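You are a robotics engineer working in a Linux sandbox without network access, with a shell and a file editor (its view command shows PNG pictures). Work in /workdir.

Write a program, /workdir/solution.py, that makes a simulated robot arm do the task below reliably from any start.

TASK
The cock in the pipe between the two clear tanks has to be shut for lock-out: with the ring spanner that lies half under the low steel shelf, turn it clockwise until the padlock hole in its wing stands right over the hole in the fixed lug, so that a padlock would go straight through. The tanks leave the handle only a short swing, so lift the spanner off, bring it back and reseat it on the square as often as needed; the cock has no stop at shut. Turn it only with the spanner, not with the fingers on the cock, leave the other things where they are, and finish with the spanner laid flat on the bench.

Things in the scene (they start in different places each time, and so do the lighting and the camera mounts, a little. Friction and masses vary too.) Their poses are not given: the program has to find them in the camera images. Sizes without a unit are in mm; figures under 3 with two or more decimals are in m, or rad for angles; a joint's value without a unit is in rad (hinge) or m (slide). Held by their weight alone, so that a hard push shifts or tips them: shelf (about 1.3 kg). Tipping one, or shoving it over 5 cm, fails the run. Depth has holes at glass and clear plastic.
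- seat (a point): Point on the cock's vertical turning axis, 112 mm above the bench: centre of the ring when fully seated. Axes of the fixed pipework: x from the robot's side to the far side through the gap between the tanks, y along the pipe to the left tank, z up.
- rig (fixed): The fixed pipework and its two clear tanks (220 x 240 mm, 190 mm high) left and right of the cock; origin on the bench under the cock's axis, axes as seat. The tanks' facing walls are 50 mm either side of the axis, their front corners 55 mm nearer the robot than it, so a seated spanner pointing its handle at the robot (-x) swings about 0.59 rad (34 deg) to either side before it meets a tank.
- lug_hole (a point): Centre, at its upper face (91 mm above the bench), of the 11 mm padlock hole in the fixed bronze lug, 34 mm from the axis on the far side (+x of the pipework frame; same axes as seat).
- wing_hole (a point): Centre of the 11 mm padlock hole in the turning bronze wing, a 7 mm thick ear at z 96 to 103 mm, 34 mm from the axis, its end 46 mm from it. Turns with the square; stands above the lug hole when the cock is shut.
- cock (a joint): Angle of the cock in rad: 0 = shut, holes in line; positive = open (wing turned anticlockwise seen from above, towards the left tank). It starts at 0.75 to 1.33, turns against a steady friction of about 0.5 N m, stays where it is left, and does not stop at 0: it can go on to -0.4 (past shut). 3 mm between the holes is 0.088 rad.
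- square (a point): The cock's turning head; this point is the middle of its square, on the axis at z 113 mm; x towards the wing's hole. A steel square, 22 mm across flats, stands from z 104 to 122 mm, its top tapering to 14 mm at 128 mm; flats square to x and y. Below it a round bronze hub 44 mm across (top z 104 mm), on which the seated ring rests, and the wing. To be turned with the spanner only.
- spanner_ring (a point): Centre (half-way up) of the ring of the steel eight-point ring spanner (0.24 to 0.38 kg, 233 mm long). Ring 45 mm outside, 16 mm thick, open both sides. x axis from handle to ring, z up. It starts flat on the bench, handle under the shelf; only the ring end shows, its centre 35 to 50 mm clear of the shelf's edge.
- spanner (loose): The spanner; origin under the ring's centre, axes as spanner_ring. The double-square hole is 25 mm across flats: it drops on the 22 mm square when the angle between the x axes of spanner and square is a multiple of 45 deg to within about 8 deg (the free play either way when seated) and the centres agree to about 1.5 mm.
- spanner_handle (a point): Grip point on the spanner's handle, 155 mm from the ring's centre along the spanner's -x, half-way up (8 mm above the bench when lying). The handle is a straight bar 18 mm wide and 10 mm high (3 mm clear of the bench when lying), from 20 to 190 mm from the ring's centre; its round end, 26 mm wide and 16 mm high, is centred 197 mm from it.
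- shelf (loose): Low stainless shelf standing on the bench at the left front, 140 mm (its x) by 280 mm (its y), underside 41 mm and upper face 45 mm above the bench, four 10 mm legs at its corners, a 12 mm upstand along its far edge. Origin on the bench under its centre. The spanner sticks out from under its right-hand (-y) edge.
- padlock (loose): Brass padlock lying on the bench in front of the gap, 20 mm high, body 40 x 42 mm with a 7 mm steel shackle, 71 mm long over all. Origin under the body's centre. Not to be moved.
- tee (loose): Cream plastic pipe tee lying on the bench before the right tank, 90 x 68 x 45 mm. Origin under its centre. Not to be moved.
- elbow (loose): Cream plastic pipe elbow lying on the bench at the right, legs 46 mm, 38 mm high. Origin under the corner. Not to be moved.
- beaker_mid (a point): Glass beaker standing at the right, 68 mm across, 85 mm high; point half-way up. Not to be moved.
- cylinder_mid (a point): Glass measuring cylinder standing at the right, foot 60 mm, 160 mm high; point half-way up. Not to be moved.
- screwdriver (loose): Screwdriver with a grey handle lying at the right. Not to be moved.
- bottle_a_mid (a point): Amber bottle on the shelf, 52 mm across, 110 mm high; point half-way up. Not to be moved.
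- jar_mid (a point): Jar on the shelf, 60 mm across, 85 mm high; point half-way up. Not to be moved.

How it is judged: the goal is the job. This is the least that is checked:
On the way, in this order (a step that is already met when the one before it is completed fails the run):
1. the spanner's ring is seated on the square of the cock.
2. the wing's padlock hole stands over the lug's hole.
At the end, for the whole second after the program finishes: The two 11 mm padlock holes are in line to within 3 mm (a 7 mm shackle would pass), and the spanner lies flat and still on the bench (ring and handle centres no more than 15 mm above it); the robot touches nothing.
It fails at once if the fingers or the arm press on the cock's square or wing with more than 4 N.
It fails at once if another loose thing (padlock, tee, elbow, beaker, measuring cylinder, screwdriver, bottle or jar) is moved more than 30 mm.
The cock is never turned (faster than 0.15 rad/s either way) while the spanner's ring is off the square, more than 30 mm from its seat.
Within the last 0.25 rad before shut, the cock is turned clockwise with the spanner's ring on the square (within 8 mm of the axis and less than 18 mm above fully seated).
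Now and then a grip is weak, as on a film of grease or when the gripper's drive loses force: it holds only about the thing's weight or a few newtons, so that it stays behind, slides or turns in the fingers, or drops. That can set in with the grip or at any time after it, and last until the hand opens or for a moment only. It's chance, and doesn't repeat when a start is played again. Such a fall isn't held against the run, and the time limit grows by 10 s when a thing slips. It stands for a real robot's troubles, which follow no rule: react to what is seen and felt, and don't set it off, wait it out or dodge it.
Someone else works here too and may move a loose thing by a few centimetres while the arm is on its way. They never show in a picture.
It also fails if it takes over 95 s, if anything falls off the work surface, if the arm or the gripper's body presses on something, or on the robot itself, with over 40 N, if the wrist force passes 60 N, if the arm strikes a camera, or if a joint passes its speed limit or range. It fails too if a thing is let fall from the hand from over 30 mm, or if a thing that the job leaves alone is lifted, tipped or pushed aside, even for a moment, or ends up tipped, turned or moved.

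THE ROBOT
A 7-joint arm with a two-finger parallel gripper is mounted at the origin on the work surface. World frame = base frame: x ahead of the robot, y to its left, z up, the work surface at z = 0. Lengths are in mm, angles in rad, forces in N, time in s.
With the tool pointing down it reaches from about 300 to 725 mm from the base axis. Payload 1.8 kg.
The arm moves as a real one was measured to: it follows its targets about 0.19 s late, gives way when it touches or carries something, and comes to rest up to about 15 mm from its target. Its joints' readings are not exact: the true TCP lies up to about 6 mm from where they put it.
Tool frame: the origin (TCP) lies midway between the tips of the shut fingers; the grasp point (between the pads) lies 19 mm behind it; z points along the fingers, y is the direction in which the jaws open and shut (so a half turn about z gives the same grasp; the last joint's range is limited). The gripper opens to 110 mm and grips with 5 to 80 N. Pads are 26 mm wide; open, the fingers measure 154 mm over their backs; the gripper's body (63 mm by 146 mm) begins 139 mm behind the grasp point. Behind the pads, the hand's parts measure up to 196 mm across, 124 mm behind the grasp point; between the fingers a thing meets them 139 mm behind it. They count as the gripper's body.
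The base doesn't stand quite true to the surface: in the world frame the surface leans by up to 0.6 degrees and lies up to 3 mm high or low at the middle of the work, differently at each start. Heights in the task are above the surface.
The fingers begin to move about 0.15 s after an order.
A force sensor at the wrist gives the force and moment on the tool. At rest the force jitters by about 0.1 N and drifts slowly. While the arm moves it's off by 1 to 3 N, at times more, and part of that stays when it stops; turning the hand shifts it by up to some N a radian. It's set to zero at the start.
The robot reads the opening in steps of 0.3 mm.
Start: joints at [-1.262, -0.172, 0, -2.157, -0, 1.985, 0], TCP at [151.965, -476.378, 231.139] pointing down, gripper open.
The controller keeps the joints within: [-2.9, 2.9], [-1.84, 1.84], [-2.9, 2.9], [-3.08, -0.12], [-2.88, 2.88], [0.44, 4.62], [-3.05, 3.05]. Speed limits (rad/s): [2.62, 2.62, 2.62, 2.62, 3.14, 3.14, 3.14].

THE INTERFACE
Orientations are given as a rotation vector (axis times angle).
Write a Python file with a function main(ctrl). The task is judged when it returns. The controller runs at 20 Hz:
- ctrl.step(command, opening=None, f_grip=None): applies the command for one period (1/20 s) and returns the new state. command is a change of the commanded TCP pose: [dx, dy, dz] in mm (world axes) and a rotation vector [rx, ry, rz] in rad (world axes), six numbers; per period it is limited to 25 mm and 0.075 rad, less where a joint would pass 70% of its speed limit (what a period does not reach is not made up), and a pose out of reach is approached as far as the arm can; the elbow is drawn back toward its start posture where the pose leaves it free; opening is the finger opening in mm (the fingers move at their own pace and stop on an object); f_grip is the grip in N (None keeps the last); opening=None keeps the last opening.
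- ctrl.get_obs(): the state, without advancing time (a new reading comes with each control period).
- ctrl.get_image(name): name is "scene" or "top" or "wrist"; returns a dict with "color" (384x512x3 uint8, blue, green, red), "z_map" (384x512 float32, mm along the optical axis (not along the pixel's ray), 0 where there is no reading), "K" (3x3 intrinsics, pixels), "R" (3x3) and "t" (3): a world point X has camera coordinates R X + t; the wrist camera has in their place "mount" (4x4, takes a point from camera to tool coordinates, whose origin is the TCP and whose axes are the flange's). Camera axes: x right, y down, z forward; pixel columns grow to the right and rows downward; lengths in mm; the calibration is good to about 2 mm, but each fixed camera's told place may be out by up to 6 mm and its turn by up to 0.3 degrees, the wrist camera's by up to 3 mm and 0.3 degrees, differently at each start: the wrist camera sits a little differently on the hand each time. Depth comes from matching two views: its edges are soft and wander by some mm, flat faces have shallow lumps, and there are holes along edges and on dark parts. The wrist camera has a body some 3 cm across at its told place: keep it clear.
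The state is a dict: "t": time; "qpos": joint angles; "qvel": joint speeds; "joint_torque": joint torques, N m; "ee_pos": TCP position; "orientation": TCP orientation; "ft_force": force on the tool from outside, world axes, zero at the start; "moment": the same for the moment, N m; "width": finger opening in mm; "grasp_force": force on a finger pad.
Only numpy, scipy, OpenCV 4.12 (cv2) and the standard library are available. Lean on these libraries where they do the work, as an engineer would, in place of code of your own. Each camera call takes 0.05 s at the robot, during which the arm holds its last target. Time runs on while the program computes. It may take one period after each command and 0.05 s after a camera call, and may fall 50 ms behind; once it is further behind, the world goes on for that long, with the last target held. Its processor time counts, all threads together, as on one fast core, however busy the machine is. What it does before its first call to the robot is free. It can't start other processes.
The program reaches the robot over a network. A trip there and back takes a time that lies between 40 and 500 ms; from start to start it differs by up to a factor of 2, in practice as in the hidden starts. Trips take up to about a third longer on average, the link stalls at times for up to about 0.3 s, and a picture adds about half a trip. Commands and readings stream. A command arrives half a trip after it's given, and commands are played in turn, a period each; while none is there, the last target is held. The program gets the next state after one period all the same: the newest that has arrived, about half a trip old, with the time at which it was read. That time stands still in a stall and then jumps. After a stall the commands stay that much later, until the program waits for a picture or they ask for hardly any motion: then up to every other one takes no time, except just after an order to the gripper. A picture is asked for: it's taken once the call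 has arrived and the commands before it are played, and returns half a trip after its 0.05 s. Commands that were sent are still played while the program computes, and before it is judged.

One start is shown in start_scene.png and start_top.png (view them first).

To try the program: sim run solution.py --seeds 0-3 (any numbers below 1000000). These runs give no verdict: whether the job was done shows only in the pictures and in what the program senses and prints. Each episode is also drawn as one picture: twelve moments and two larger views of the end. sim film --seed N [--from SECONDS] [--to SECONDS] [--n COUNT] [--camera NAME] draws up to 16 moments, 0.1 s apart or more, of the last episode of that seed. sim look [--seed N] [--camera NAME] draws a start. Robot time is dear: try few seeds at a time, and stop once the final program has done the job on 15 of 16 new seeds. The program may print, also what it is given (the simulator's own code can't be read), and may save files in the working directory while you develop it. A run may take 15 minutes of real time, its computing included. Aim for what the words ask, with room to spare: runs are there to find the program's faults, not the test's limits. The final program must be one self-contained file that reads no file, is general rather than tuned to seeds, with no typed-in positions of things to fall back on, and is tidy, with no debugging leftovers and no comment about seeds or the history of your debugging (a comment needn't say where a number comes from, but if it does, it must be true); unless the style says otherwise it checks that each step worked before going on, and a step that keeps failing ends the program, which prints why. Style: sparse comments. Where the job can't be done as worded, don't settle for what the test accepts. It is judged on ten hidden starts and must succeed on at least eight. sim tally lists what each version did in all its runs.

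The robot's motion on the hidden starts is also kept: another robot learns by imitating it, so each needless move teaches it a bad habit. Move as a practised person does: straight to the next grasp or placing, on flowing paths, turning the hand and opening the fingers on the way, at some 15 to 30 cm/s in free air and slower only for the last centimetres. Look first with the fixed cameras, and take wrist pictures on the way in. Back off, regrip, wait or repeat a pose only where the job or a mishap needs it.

View /workdir/start_scene.png

View /workdir/start_top.png

```bash
cd /workdir; ls -la; sim --help; sim run --help; sim look --help; sim film --help; nproc; python3 -c "import sys,scipy,numpy;print(sys.version,scipy.__version__,numpy.__version__)"; pip list 2>/dev/null
```

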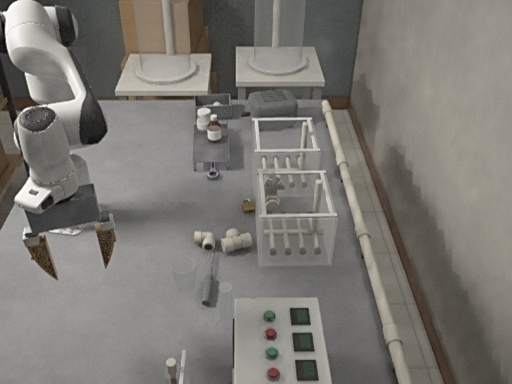

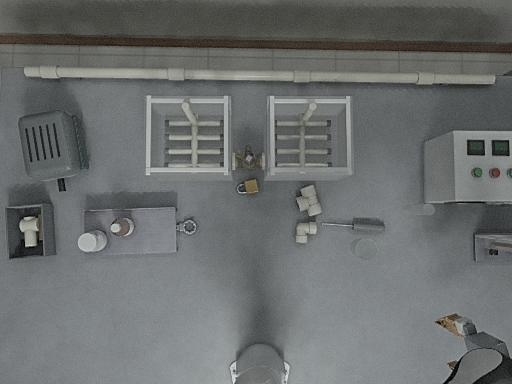

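```text
total 536
drwxr-xr-x  3 agent agent   4096 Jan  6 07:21 .
drwxr-xr-x 23 root  root    4096 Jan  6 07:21 ..
drwxr-xr-x  2 agent agent   4096 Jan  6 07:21 pics
-rw-r--r--  1 agent agent 257287 Jan  1  1970 start_scene.png
-rw-r--r--  1 agent agent 275429 Jan  1  1970 start_top.png
usage: sim [-h] {run,look,film,tally} ...

positional arguments:
  {run,look,film,tally}

options:
  -h, --help            show this help message and exit
usage: sim run [-h] [--seeds SEEDS] [--film] program

positional arguments:
  program

options:
  -h, --help     show this help message and exit
  --seeds SEEDS
  --film
usage: sim look [-h] [--seed SEED] [--camera CAMERA]

options:
  -h, --help       show this help message and exit
  --seed SEED
  --camera CAMERA
usage: sim film [-h] [--seed SEED] [--from START] [--to STOP] [--n N]
                [--camera CAMERA]

options:
  -h, --help       show this help message and exit
  --seed SEED
  --from START
  --to STOP
  --n N
  --camera CAMERA
4
3.13.15 (main, Aug  5 2026, 12:25:43) [GCC 15.3.0] 1.16.1 2.3.5
```

```bash
cd /workdir; mkdir -p d; cat > grab.py <<'E'
import numpy as np, pickle, time, os
def main(ctrl):
    o=ctrl.get_obs(); print(o)
    D={n:ctrl.get_image(n) for n in ('top','scene','wrist')}
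    for n in D: print(n,{k:v for k,v in D[n].items() if k not in('color','z_map')})
    print(ctrl.get_obs()['t'])
    i=len([f for f in os.listdir('d') if f.startswith('s')])
    pickle.dump(D,open('d/s%d.pk'%i,'wb'))
E
time sim run grab.py --seeds 0-3; ls d pics; sim look --seed 1 --camera wrist
```

```text
seed 0: ran (1.78 s)
  peaks (forces smoothed over 0.04 s; joint_speed as a share of its limit): {'wrist_N': 0.07, 'joint_speed': 0.0}
  printed:
    {'t': 0.0, 'qpos': array([-1.26200897e+00, -1.72953629e-01,  1.18797902e-04, -2.15617060e+00,
            4.54290207e-08,  1.98554923e+00,  1.70538717e-05]), 'qvel': array([-9.13786332e-04,  4.51882174e-05, -7.30299085e-04,  1.39206735e-04,
            4.06890932e-04,  1.44894793e-03, -2.43017767e-04]), 'joint_torque': array([-8.77832662e-02, -2.64180091e+01, -2.09553470e-01,  2.49407405e+01,
            7.38153421e-01,  2.58781918e+00, -1.96794491e-02]), 'ee_pos': array([ 152.17921096, -476.87833989,  232.0539711 ]), 'orientation': array([ 2.53560017, -1.85245285,  0.00293797]), 'ft_force': array([0., 0., 0.]), 'moment': array([-0.00156379, -0.00101152, -0.00235219]), 'grasp_force': 0.0, 'width': 110.376}
    top {'K': array([[387.3203794 ,   0.        , 251.64065006],
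           [  0.        , 387.3203794 , 188.68574432],
           [  0.        ,   0.        ,   1.        ]]), 'R': array([[-0.00734989, -0.99996701, -0.0034583 ],
           [-0.99647274,  0.00761323, -0.08357102],
           [ 0.08359459,  0.00283187, -0.99649582]]), 't': array([  34.97662113,  560.26706757, 1188.78054325])}
    scene {'K': array([[526.57489484,   0.        , 248.41951104],
           [  0.        , 526.57489484, 186.14727684],
           [  0.        ,   0.        ,   1.        ]]), 'R': array([[ 0.99987399, -0.01572805, -0.0021545 ],
           [-0.01130222, -0.60997374, -0.79234102],
           [ 0.01114779,  0.79226553, -0.61007464]]), 't': array([-541.72101693,  105.18428067, 1797.70939177])}
    wrist {'K': array([[334.25447087,   0.        , 256.40186893],
           [  0.        , 334.25447087, 193.97267343],
           [  0.        ,   0.        ,   1.        ]]), 'mount': array([[-4.24748252e-04, -9.77169737e-01, -2.12459700e-01,
             6.97214054e+01],
           [ 9.99998224e-01, -8.05193372e-04,  1.70414953e-03,
             1.62623892e+01],
           [-1.83631449e-03, -2.12458599e-01,  9.77168344e-01,
            -2.21422935e+02],
           [ 0.00000000e+00,  0.00000000e+00,  0.00000000e+00,
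             1.00000000e+00]])}
    0.45
seed 1: ran (1.66 s)
  peaks (forces smoothed over 0.04 s; joint_speed as a share of its limit): {'wrist_N': 0.08, 'joint_speed': 0.0}
  printed:
    {'t': 0.0, 'qpos': array([-1.26199800e+00, -1.72948064e-01,  9.01865840e-05, -2.15618233e+00,
            3.08068093e-06,  1.98557593e+00, -4.50415156e-06]), 'qvel': array([-0.00069489, -0.00015971,  0.0005837 ,  0.00016003,  0.00056762,
            0.00022765,  0.00017607]), 'joint_torque': array([ 1.78368666e-01, -2.64775890e+01,  1.16386782e-01,  2.49646816e+01,
            7.87828845e-01,  2.59198116e+00, -2.05593110e-02]), 'ee_pos': array([ 152.17343176, -476.88410611,  232.04800501]), 'orientation': array([ 2.53560356, -1.85244925,  0.00295701]), 'ft_force': array([0., 0., 0.]), 'moment': array([ 0.00232116, -0.00531071,  0.00157123]), 'grasp_force': 0.0, 'width': 110.376}
    top {'K': array([[387.3203794 ,   0.        , 251.64065006],
           [  0.        , 387.3203794 , 188.68574432],
           [  0.        ,   0.        ,   1.        ]]), 'R': array([[-2.01347271e-02, -9.99795519e-01, -1.87421071e-03],
           [-9.96160538e-01,  2.02211969e-02, -8.51779697e-02],
           [ 8.51984512e-02,  1.51979577e-04, -9.96363990e-01]]), 't': array([  56.88846788,  555.68857775, 1207.64385608])}
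    scene {'K': array([[526.57489484,   0.        , 248.41951104],
           [  0.        , 526.57489484, 186.14727684],
           [  0.        ,   0.        ,   1.        ]]), 'R': array([[ 0.99997642, -0.0065063 , -0.00219876],
           [-0.00563332, -0.59393009, -0.80449693],
           [ 0.00392839,  0.80449035, -0.59395274]]), 't': array([-541.33640495,  104.05097765, 1791.32566249])}
    wrist {'K': array([[334.25447087,   0.        , 256.40186893],
           [  0.        , 334.25447087, 193.97267343],
           [  0.        ,   0.        ,   1.        ]]), 'mount': array([[-4.24748252e-04, -9.77169737e-01, -2.12459700e-01,
             6.97213471e+01],
           [ 9.99998224e-01, -8.05193372e-04,  1.70414953e-03,
             1.62627830e+01],
           [-1.83631449e-03, -2.12458599e-01,  9.77168344e-01,
            -2.21423427e+02],
           [ 0.00000000e+00,  0.00000000e+00,  0.00000000e+00,
             1.00000000e+00]])}
    0.3417
seed 2: ran (1.68 s)
  peaks (forces smoothed over 0.04 s; joint_speed as a share of its limit): {'wrist_N': 0.06, 'joint_speed': 0.0}
  printed:
    {'t': 0.0, 'qpos': array([-1.26198336e+00, -1.72942113e-01,  1.19236424e-04, -2.15617131e+00,
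           -8.99298264e-06,  1.98558708e+00,  2.80531584e-06]), 'qvel': array([ 4.89267499e-04,  2.54368468e-04,  4.15690435e-04, -7.58500834e-04,
            3.35697115e-04, -2.82371023e-05,  1.50151771e-04]), 'joint_torque': array([ -0.15075456, -26.39342458,  -0.32229475,  24.94473164,
             0.74510328,   2.59272304,  -0.06136931]), 'ee_pos': array([ 152.19274495, -476.88631682,  232.05123537]), 'orientation': array([ 2.53562319, -1.85238425,  0.00296273]), 'ft_force': array([0., 0., 0.]), 'moment': array([ 0.00058458,  0.00304978, -0.00166102]), 'grasp_force': 0.0, 'width': 110.376}
    top {'K': array([[387.3203794 ,   0.        , 251.64065006],
           [  0.        , 387.3203794 , 188.68574432],
           [  0.        ,   0.        ,   1.        ]]), 'R': array([[ 0.01454093, -0.99971182,  0.01910075],
           [-0.9957715 , -0.01621126, -0.09042302],
           [ 0.09070661, -0.01770514, -0.99572026]]), 't': array([  22.48637113,  563.07742079, 1209.32988588])}
    scene {'K': array([[526.57489484,   0.        , 248.41951104],
           [  0.        , 526.57489484, 186.14727684],
           [  0.        ,   0.        ,   1.        ]]), 'R': array([[ 0.99937648, -0.0280943 , -0.02138583],
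           [-0.03407221, -0.60853654, -0.79279403],
           [ 0.00925893,  0.79302837, -0.60911434]]), 't': array([-553.03440832,  107.60976139, 1782.92743019])}
    wrist {'K': array([[334.25447087,   0.        , 256.40186893],
           [  0.        , 334.25447087, 193.97267343],
           [  0.        ,   0.        ,   1.        ]]), 'mount': array([[-4.24748252e-04, -9.77169737e-01, -2.12459700e-01,
             6.97208238e+01],
           [ 9.99998224e-01, -8.05193372e-04,  1.70414953e-03,
             1.62639894e+01],
           [-1.83631449e-03, -2.12458599e-01,  9.77168344e-01,
            -2.21424331e+02],
           [ 0.00000000e+00,  0.00000000e+00,  0.00000000e+00,
             1.00000000e+00]])}
    0.3583
seed 3: ran (1.71 s)
  peaks (forces smoothed over 0.04 s; joint_speed as a share of its limit): {'wrist_N': 0.06, 'joint_speed': 0.0}
  printed:
    {'t': 0.0, 'qpos': array([-1.26199386e+00, -1.72951386e-01,  1.48184152e-04, -2.15617348e+00,
            1.75205024e-05,  1.98556765e+00,  6.18968660e-06]), 'qvel': array([-1.21969931e-05,  5.29824746e-04, -2.95400917e-05, -4.61184061e-04,
            1.42871345e-04, -7.96188431e-04, -3.53009438e-04]), 'joint_torque': array([-2.87605469e-01, -2.65630036e+01, -5.09575721e-01,  2.48677101e+01,
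            7.30691639e-01,  2.59589182e+00, -1.09445608e-02]), 'ee_pos': array([ 152.20595785, -476.8750091 ,  232.05311968]), 'orientation': array([ 2.53564535, -1.8523927 ,  0.00296501]), 'ft_force': array([0., 0., 0.]), 'moment': array([-0.00154483, -0.0021476 , -0.00328405]), 'grasp_force': 0.0, 'width': 110.376}
    top {'K': array([[387.3203794 ,   0.        , 251.64065006],
           [  0.        , 387.3203794 , 188.68574432],
           [  0.        ,   0.        ,   1.        ]]), 'R': array([[ 0.02349562, -0.99965935, -0.01136419],
           [-0.99736887, -0.02265896, -0.06886147],
           [ 0.06858051,  0.01295223, -0.9975615 ]]), 't': array([  44.88756309,  539.48658518, 1218.30161218])}
    scene {'K': array([[526.57489484,   0.        , 248.41951104],
           [  0.        , 526.57489484, 186.14727684],
           [  0.        ,   0.        ,   1.        ]]), 'R': array([[ 9.99932336e-01, -9.59575189e-03,  6.57614365e-03],
           [-6.83142330e-04, -6.12768443e-01, -7.90262215e-01],
           [ 1.16128134e-02,  7.90204250e-01, -6.12733536e-01]]), 't': array([-550.34517269,   78.30512206, 1793.69883607])}
    wrist {'K': array([[334.25447087,   0.        , 256.40186893],
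           [  0.        , 334.25447087, 193.97267343],
           [  0.        ,   0.        ,   1.        ]]), 'mount': array([[-4.24748252e-04, -9.77169737e-01, -2.12459700e-01,
             6.97211025e+01],
           [ 9.99998224e-01, -8.05193372e-04,  1.70414953e-03,
             1.62628958e+01],
           [-1.83631449e-03, -2.12458599e-01,  9.77168344e-01,
            -2.21423179e+02],
           [ 0.00000000e+00,  0.00000000e+00,  0.00000000e+00,
             1.00000000e+00]])}
    0.3833
4 run
d:
s0.pk
s1.pk
s2.pk
s3.pk

pics:
picture: /workdir/pics/look_1.png

real	0m5.813s
user	0m0.031s
sys	0m0.004s
```

```bash
cd /workdir; cat > v.py <<'E'
import numpy as np,cv2,pickle
def cloud(im):
    K=im['K'];z=im['z_map'];v,u=np.mgrid[:384,:512]
    P=np.stack([(u-K[0,2])/K[0,0]*z,(v-K[1,2])/K[1,1]*z,z],-1)
    return (P-im['t'])@im['R']
rows=[]
for i in range(4):
    D=pickle.load(open(f'd/s{i}.pk','rb'));im=D['top']
    P=cloud(im);h=np.clip((P[...,2]+10)/140*255,0,255).astype('u1');h=cv2.applyColorMap(h,cv2.COLORMAP_TURBO);h[im['z_map']==0]=0
    s=np.s_[120:280,70:330]
    rows.append(np.hstack([cv2.resize(a[s],None,fx=3,fy=3,interpolation=cv2.INTER_CUBIC) for a in(im['color'],h)]))
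cv2.imwrite('a.png',np.vstack(rows[:2]));cv2.imwrite('b.png',np.vstack(rows[2:]))
E
python3 v.py
```

View /workdir/a.png

View /workdir/b.png

View /workdir/pics/look_1.png

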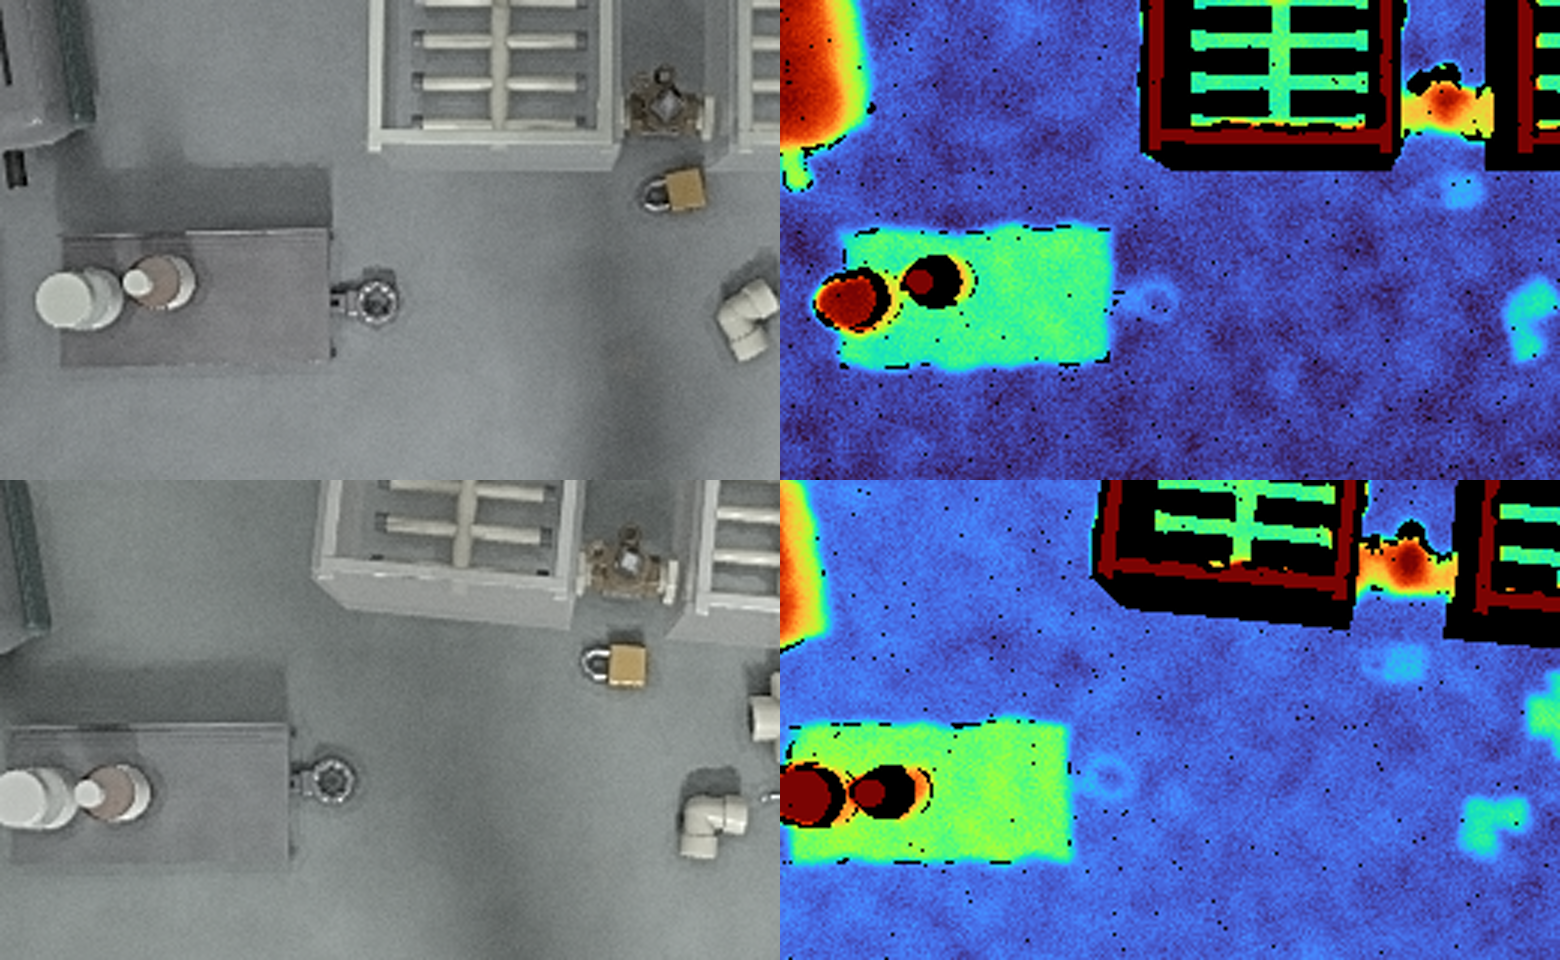

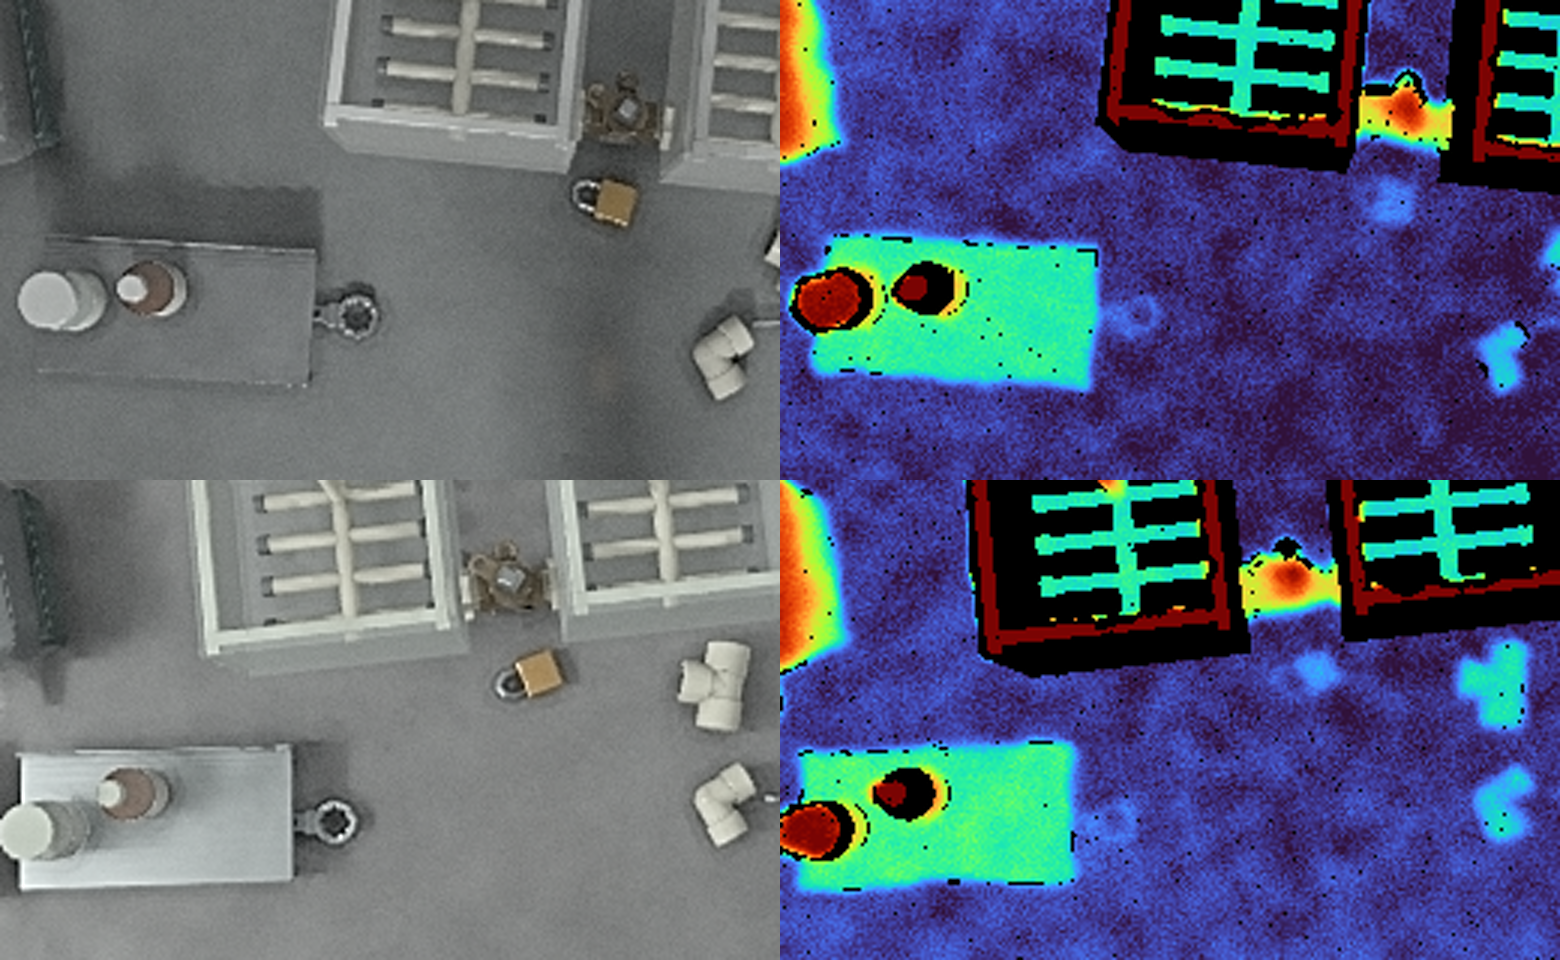

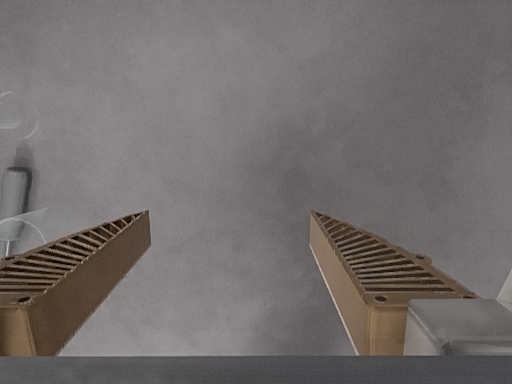

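```bash
cd /workdir; cat > v2.py <<'E'
import numpy as np,cv2,pickle
from v import cloud
rows=[]
for i in range(4):
    D=pickle.load(open(f'd/s{i}.pk','rb'));im=D['top']
    P=cloud(im)[im['z_map']>0]
    b=P[(abs(P[:,2])<12)&(P[:,0]>200)&(P[:,0]<800)&(abs(P[:,1])<500)]
    c=np.linalg.lstsq(np.c_[b[:,:2]-[500,0],np.ones(len(b))],b[:,2],rcond=None)[0];print(c)
    P[:,2]-=np.c_[P[:,:2]-[500,0],np.ones(len(P))]@c
    q=P[(P[:,2]>150)&(P[:,0]>450)&(abs(P[:,1])<400)];print(np.histogram(q[:,2],np.arange(170,210,4))[0])
    img=np.zeros((650,950,3),'u1')
    P=P[np.argsort(P[:,2])]
    col=cv2.applyColorMap(np.clip(P[:,2]/210*255,0,255).astype('u1'),cv2.COLORMAP_TURBO)[:,0]
    for p,k in zip(P,col): cv2.circle(img,(int(550-p[1]),int(900-p[0])),1,k.tolist(),-1)
    for x in range(300,900,100): cv2.line(img,(0,900-x),(950,900-x),(90,90,90));cv2.putText(img,str(x),(0,900-x),0,.5,(255,255,255))
    for y in range(-300,600,100): cv2.line(img,(550-y,0),(550-y,650),(90,90,90));cv2.putText(img,str(y),(550-y,20),0,.5,(255,255,255))
    rows.append(img)
cv2.imwrite('a.png',np.vstack([np.hstack(rows[:2]),np.hstack(rows[2:])]))
E
python3 v2.py
```

View /workdir/a.png

```text
[ 0.0093295  -0.00082164  0.68022039]
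[ 40  51  79 133 289 874 844 129  15]
[-3.40486651e-04  6.30577535e-03  4.89157740e+00]
[ 45  73  73 131 266 938 970 152  26]
[ 0.00522071  0.00522439 -5.10401875]
[ 31  48  71 132 289 834 821 162  17]
[-0.00870385  0.00523329 -3.12187339]
[  39   74  105  146  393 1008  568   59   20]
```

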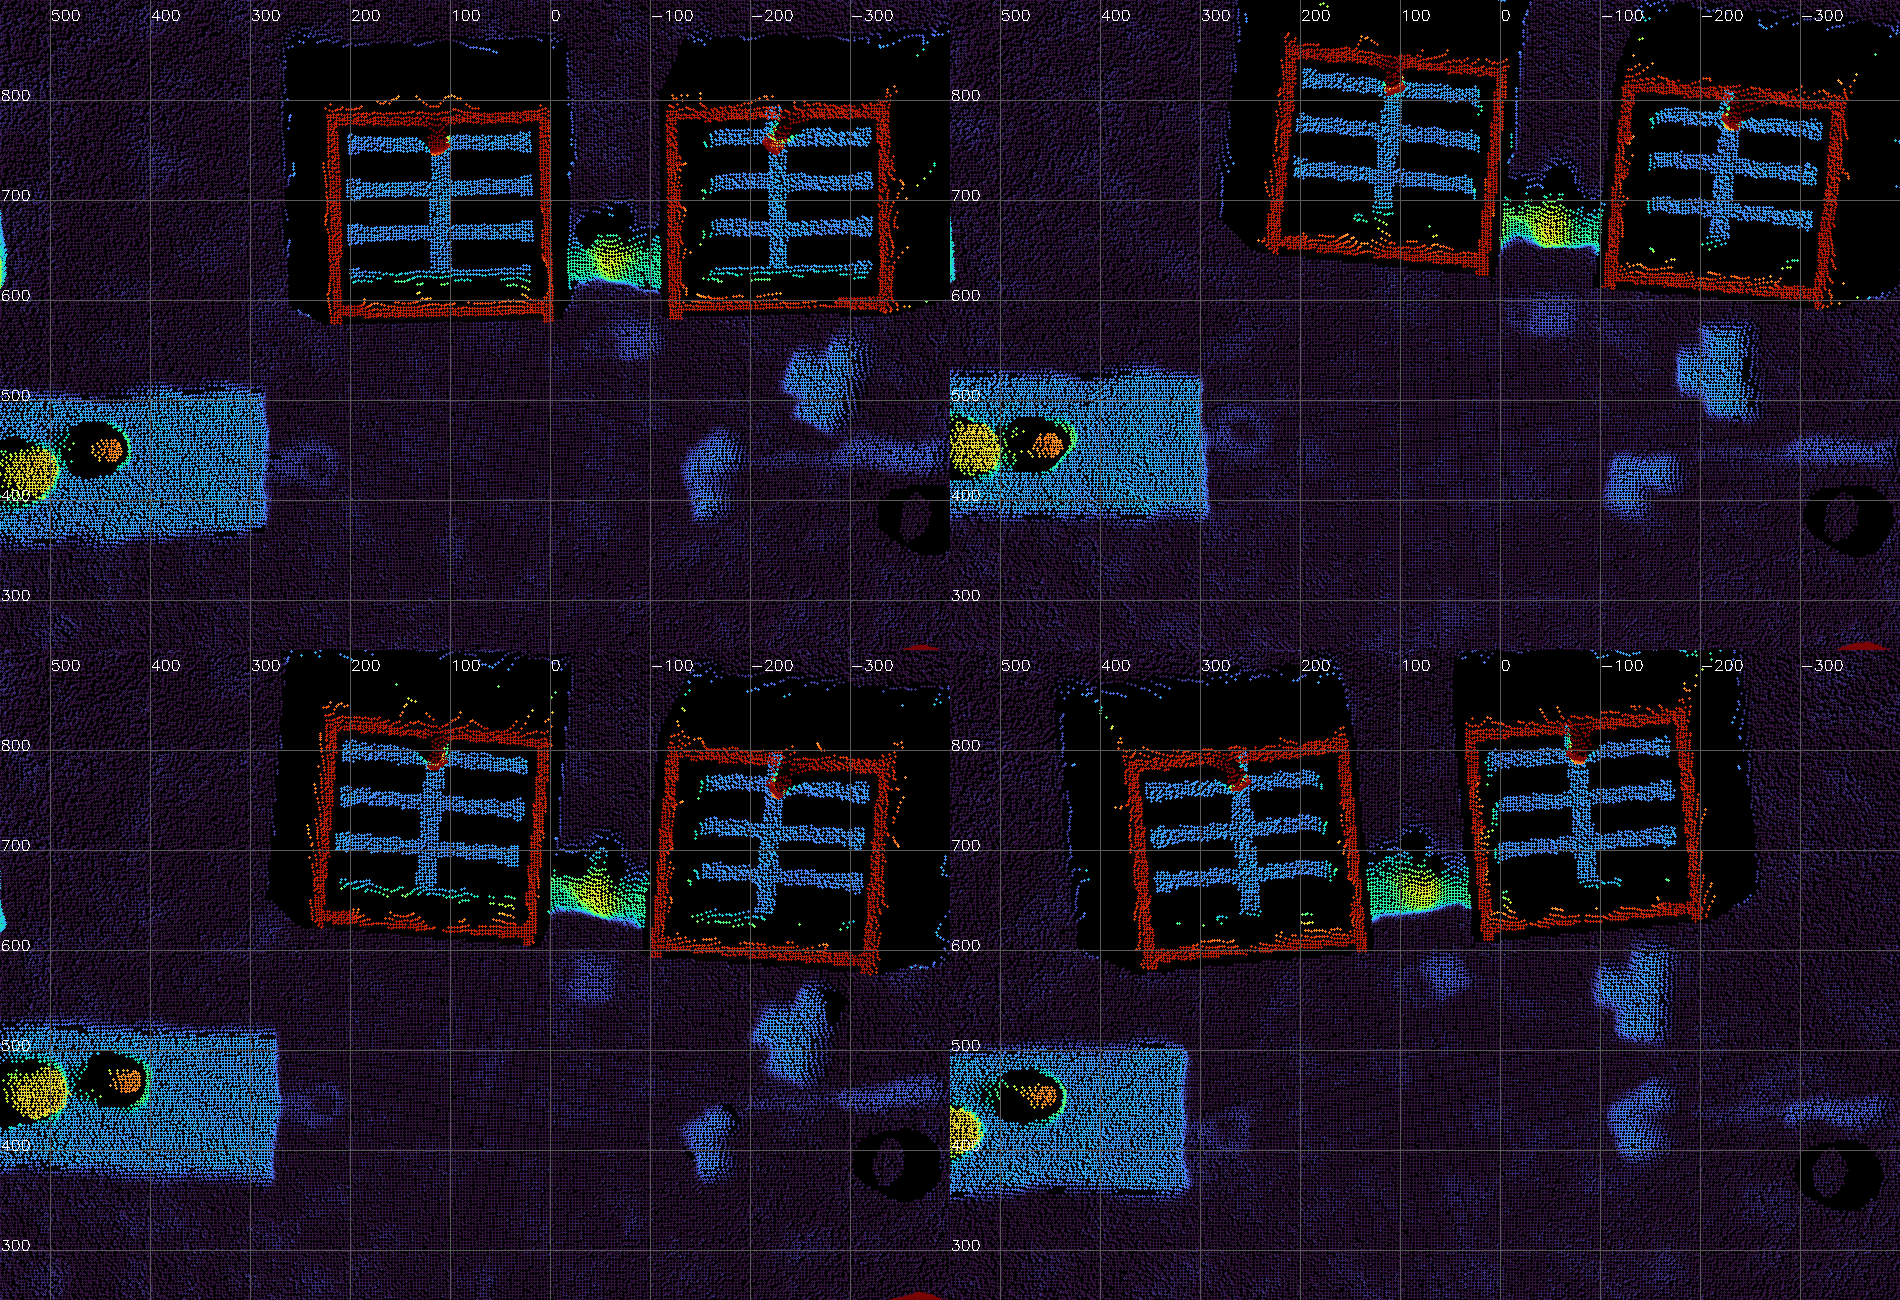

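```bash
cd /workdir; cat > base.py <<'E'
import numpy as np, cv2
from scipy.optimize import least_squares
from scipy.spatial.transform import Rotation as Rot
from scipy import ndimage
def rz(a): return Rot.from_rotvec([0,0,a]).as_matrix()
def cloud(im):
    K=im['K'];z=im['z_map'];v,u=np.mgrid[:384,:512]
    P=np.stack([(u-K[0,2])/K[0,0]*z,(v-K[1,2])/K[1,1]*z,z],-1)
    return (P-im['t'])@im['R']
def survey(im):
    P=cloud(im);ok=im['z_map']>0
    ok&=(P[...,0]>200)&(P[...,0]<950)&(abs(P[...,1])<700)
    b=P[ok&(abs(P[...,2])<14)&(P[...,0]<750)][::7]
    A=lambda p:np.stack([p[...,0],p[...,1],np.ones(p.shape[:-1])],-1)
    for _ in range(2):
        c=np.linalg.lstsq(A(b),b[:,2],rcond=None)[0]; b=b[abs(A(b)@c-b[:,2])<5]
    h=P[...,2]-A(P)@c
    def blobs(m):
        n,l,st,_=cv2.connectedComponentsWithStats(m.astype('u1'))
        return [P[l==i][:,:2].astype('f4') for i in range(1,n) if st[i,4]>300]
    T=[]
    for q in blobs(ok&(abs(h-192)<12)):
        ce,sz,_=cv2.minAreaRect(q)
        if 180<min(sz) and max(sz)<270:T.append((np.array(ce),q))
    T.sort(key=lambda t:t[0][1]);d=T[1][0]-T[0][0];yaw=np.arctan2(-d[0],d[1])
    q=np.vstack([t[1] for t in T]);o=(T[0][0]+T[1][0])/2-55*rz(yaw)[:2,0]
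    def res(x):
        l=(q-x[:2])@rz(x[2])[:2,:2]
        return np.maximum(abs(l[:,0]-55)-x[3],abs(abs(l[:,1])-170)-x[4])
    r=least_squares(res,[*o,yaw,98,106],loss='soft_l1',f_scale=4).x
    S=[cv2.minAreaRect(q) for q in blobs(ok&(abs(h-45)<12))]
    S=[s for s in S if 120<min(s[1])<170 and 230<max(s[1])<320][0]
    B=cv2.boxPoints(S);B=B[np.argsort(B[:,1])];e=B[:2].mean(0);u=e-B[2:].mean(0);u/=np.linalg.norm(u)
    l=(P[...,:2]-e)@np.array([u,[-u[1],u[0]]]).T
    m=ok&(l[...,0]>18)&(l[...,0]<85)&(abs(l[...,1])<60)&(h>6)&(h<25)
    return c,r,e,np.arctan2(u[1],u[0]),np.median(P[m][:,:2],0),S
def down(yaw,pitch=0): return rz(yaw)@Rot.from_rotvec([0,-pitch,0]).as_matrix()@np.diag([1.,-1,-1])
E
python3 -c "
from base import *;import pickle
for i in range(4): print(survey(pickle.load(open(f'd/s{i}.pk','rb'))['top']))"
cat base.py > p1.py; cat >> p1.py <<'E'
import pickle,os
def main(ctrl):
    c,r,e,sy,ring,_=survey(ctrl.get_image('top'))
    o=ctrl.get_obs();S=dict(p=o['ee_pos'].copy(),R=Rot.from_rotvec(o['orientation']).as_matrix());L=[];I=[]
    def step(p,R,**k):
        o=ctrl.step(np.r_[p-S['p'],Rot.from_matrix(R@S['R'].T).as_rotvec()],**k);S['p']=p;S['R']=R;L.append((p,R,o));return o
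    def go(p,R,T,wait=1.,**k):
        p=np.array(p,float);p0,R0=S['p'],S['R'];w=Rot.from_matrix(R@R0.T).as_rotvec();n=int(T*20)
        for i in range(1,n+1):
            s=i/n;s=s*s*(3-2*s);step(p0+s*(p-p0),Rot.from_rotvec(s*w).as_matrix()@R0,**k)
        for i in range(int(wait*20)):step(p,R)
        o=ctrl.get_obs();print(round(o['t'],2),p.round(1),(o['ee_pos']-p).round(1),Rot.from_matrix(Rot.from_rotvec(o['orientation']).as_matrix()@R.T).as_rotvec().round(3),o['ft_force'].round(1),o['moment'].round(2),o['width'])
    def pic():
        t=ctrl.get_obs()['t'];im=ctrl.get_image('wrist');im['o']=ctrl.get_obs();I.append(im);print('pic',len(I)-1,t,im['o']['t'])
    R=down(sy);u=rz(sy)[:2,0]
    go([*ring,190],R,4,opening=75);pic()
    go([*ring,80],R,1);pic()
    go([*ring,30],R,1);pic()
    go([*ring,10],R,1)
    for z in(5,0,-5,-10):go([*ring,z],R,.3,.7)
    pic()
    go([*ring,2],R,.4,.5)
    go([*ring,2],R,.1,1.2,opening=0,f_grip=30);pic()
    go([*(ring+195*u),3],R,1.5);pic()
    go([*(ring+195*u),3],R,.1,.7,opening=65)
    go([*(ring+195*u),45],R,.6,0)
    g=ring+90*u;R=down(sy,.14)
    go([*g,45],R,.8,opening=45);pic()
    go([*g,1],R,.8,.6)
    go([*g,1],R,.1,1.2,opening=0,f_grip=70);pic()
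    go([*g,150],R,1.5);pic()
    for a,d,z in((0,170,170),(0,140,150),(0,105,160),(.4,140,150),(-.4,140,150)):
        go([*(r[:2]-d*rz(r[2]+a)[:2,0]),z],down(r[2]+a,.14),2.2 if d==170 else 1.2);pic()
    p=S['p']
    for d in (1,2,3,4,6,4,2,0,-2): go(p+[0,d,0],S['R'],.1,.6)
    pickle.dump((L,I,(c,r,e,sy,ring)),open('d/p1.pk','wb'))
E
sim run p1.py --seeds 0
```

```text
(array([ 9.09340657e-03, -5.12229162e-04, -3.87677734e+00]), array([ 6.32954691e+02, -6.06466672e+01,  1.64627752e-02,  9.67717306e+01,
        1.05867978e+02]), array([441.42078, 282.18213], dtype=float32), np.float32(-1.5242053), array([437.70890079, 240.06524676]), ((434.8127136230469, 423.91082763671875), (146.34754943847656, 283.7652587890625), 2.669471263885498))
(array([-6.96370503e-04,  6.91324824e-03,  5.47354405e+00]), array([ 6.71867265e+02, -5.08364324e+01, -9.92721038e-02,  9.63478958e+01,
        1.05833479e+02]), array([457.4624 , 292.52075], dtype=float32), np.float32(-1.577865), array([467.43146466, 252.96541429]), ((458.4852294921875, 437.218017578125), (289.4017333984375, 143.5115966796875), 89.59500122070312))
(array([ 5.88465996e-03,  6.34694253e-03, -8.43012954e+00]), array([ 6.52397521e+02, -4.66570532e+01, -8.06327440e-02,  9.72203191e+01,
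        1.06425997e+02]), array([443.17676, 269.86676], dtype=float32), np.float32(-1.6168172), array([441.44095183, 235.18562497]), ((449.8086242675781, 413.87060546875), (288.31292724609375, 142.80270385742188), 87.36318969726562))
(array([-0.00884992,  0.00459367,  1.07779161]), array([6.57838911e+02, 8.03245085e+01, 8.87956372e-02, 9.72027662e+01,
       1.06407046e+02]), array([429.93918, 312.6458 ], dtype=float32), np.float32(-1.5628436), array([411.09881475, 267.59165227]), ((428.8221435546875, 453.10052490234375), (143.8058624267578, 280.9183044433594), 0.45566070079803467))
seed 0: ran (50.65 s, 0.05 s of it while the program computed)
  peaks (forces smoothed over 0.04 s; joint_speed as a share of its limit): {'wrist_N': 9.07, 'joint_speed': 0.46}
  printed:
    5.13 [467.4 253.  190. ] [-5.3 -3.4  0.6] [0.007 0.008 0.008] [ 1.1 -0.5 -0.2] [-0.04 -0.11  0.  ] 75.044
    pic 0 5.1333 5.3
    7.3 [467.4 253.   80. ] [-2.5 -2.2 -0.8] [0.002 0.016 0.008] [ 1.3 -0.2 -0.2] [-0.01 -0.14  0.  ] 75.044
    pic 1 7.3 7.4667
    9.45 [467.4 253.   30. ] [-2.  -2.3  1.7] [0.002 0.014 0.008] [ 1.3 -0.4  0. ] [-0.02 -0.13 -0.01] 75.044
    pic 2 9.45 9.65
    11.65 [467.4 253.   10. ] [-0.6 -3.8  3. ] [-0.006  0.01   0.009] [ 1.2 -0.2 -0. ] [ 0.   -0.11  0.  ] 75.044
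    12.65 [467.4 253.    5. ] [-0.2 -4.3  3.3] [-0.008  0.008  0.009] [ 1.3 -0.2  0.1] [ 0.01 -0.11 -0.  ] 75.044
    13.64 [467.4 253.    0. ] [ 0.5 -4.3  5.4] [-0.009  0.006  0.01 ] [-0.1 -0.9  3.7] [-0.16  0.19 -0.02] 75.044
    14.65 [467.4 253.   -5. ] [ 0.6 -4.3 10.2] [-0.01   0.004  0.011] [-0.7 -0.9  5. ] [-0.18  0.34 -0.02] 75.044
    15.65 [467.4 253.  -10. ] [ 0.6 -4.3 14.8] [-0.01   0.002  0.011] [-1.6 -1.6  8.5] [-0.37  0.63 -0.04] 75.044
    pic 3 15.65 15.8167
    16.72 [467.4 253.    2. ] [ 0.8 -4.1  3.2] [-0.01   0.002  0.01 ] [-1.3 -1.1  5.1] [-0.29  0.56 -0.03] 75.044
    18.02 [467.4 253.    2. ] [ 2.4 -4.2  3.4] [-0.008 -0.002  0.008] [ 1.4 -0.2  1.1] [ 0.06 -0.16 -0.03] 42.924
    pic 4 18.0167 18.2167
    20.72 [466.1  58.    3. ] [ 5.6 -0.3  1.2] [-0.009  0.005 -0.004] [1.8 0.2 2.1] [ 0.16 -0.29  0.04] 42.924
    pic 5 20.7167 20.875
    21.68 [466.1  58.    3. ] [ 2.1 -0.5  1.4] [-0.007  0.007 -0.005] [0.9 0.2 1.9] [0.09 0.03 0.01] 65.116
    22.28 [466.1  58.   45. ] [  6.5   0.2 -26.2] [-0.001 -0.007 -0.007] [ 1.4 -0.3 -0.4] [-0.01 -0.09  0.  ] 65.116
    24.08 [466.8 163.   45. ] [ 0.1  2.1 -0.5] [ 0.025 -0.01   0.006] [ 1.4 -0.6 -0.6] [ 0.25 -0.06 -0.  ] 44.968
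    pic 6 24.0833 24.2417
    25.65 [466.8 163.    1. ] [-4.7 -1.6  4.5] [0.008 0.013 0.006] [-0.1 -0.8  2.8] [ 0.05  0.35 -0.04] 44.968
    26.92 [466.8 163.    1. ] [-3.  -1.6  5. ] [0.006 0.008 0.006] [ 1.1 -0.3  0.7] [ 0.36 -0.02 -0.06] 14.892
    pic 7 26.9167 27.3167
    29.82 [466.8 163.  150. ] [ 6.  -4.3 -8.6] [-0.007 -0.017 -0.006] [ 1.4 -0.4 -3.5] [ 0.52 -0.06  0.01] 14.892
    pic 8 29.8167 29.9833
    33.18 [502.7 -34.  170. ] [-3.4 -3.  -6.4] [-0.016  0.024 -0.007] [-4.7 -1.7 -2.9] [0.05 0.63 0.02] 14.892
    pic 9 33.1833 33.5083
    35.71 [532.6 -37.  150. ] [-9.4 -2.  -4.9] [-0.013  0.018 -0.006] [-4.9 -2.  -3.4] [0.03 0.64 0.03] 14.892
    pic 10 35.7083 35.875
    38.08 [567.4 -40.4 160. ] [-1.5 -2.8 -5.8] [-0.016 -0.01  -0.006] [-4.8 -2.  -3.2] [0.04 0.73 0.02] 14.892
    pic 11 38.075 38.2333
    40.44 [538.2 -92.3 150. ] [ 6.8 -4.8 -8.4] [-0.02   0.003 -0.007] [-5.5 -3.5 -3.3] [-0.22  0.72  0.05] 14.892
    pic 12 40.4417 40.6
    42.8 [549.   16.2 150. ] [-0.5  2.3 -7.3] [ 0.015 -0.004  0.012] [-3.4 -0.7 -3.2] [0.19 0.59 0.01] 14.892
    pic 13 42.8 42.9667
    43.67 [549.   17.2 150. ] [-0.5  2.5 -7.2] [ 0.015 -0.005  0.012] [-3.5 -0.6 -3.2] [0.19 0.6  0.02] 14.892
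    44.37 [549.   18.2 150. ] [-0.5  2.3 -7.2] [ 0.015 -0.005  0.011] [-3.6 -0.7 -3.4] [0.18 0.59 0.01] 14.892
    45.07 [549.   19.2 150. ] [-0.5  1.5 -7.2] [ 0.015 -0.005  0.011] [-3.5 -0.9 -3.4] [ 0.09  0.6  -0.02] 14.892
    45.77 [549.   20.2 150. ] [-0.5  0.8 -7.2] [ 0.014 -0.005  0.009] [-3.6 -1.2 -3.5] [ 0.    0.61 -0.06] 14.892
    46.47 [549.   22.2 150. ] [-0.5 -0.7 -7.1] [ 0.013 -0.006  0.007] [-3.3 -1.8 -3.5] [-0.17  0.59 -0.12] 14.892
    47.17 [549.   20.2 150. ] [-0.5  1.  -7.1] [ 0.013 -0.006  0.007] [-3.6 -1.1 -3.3] [ 0.05  0.62 -0.05] 14.892
    47.87 [549.   18.2 150. ] [-0.4  2.  -7.1] [ 0.014 -0.006  0.005] [-3.5 -0.7 -3.3] [0.19 0.59 0.01] 14.892
    48.57 [549.   16.2 150. ] [-0.4  2.2 -7.1] [ 0.014 -0.006  0.001] [-3.6 -0.6 -3.1] [0.19 0.59 0.02] 14.892
    49.27 [549.   14.2 150. ] [-0.3  2.4 -7.1] [ 0.014 -0.006 -0.002] [-3.6 -0.4 -3.1] [0.21 0.58 0.02] 14.892
seed 0 drawn, picture: /workdir/pics/film_5_0.png
1 run
```

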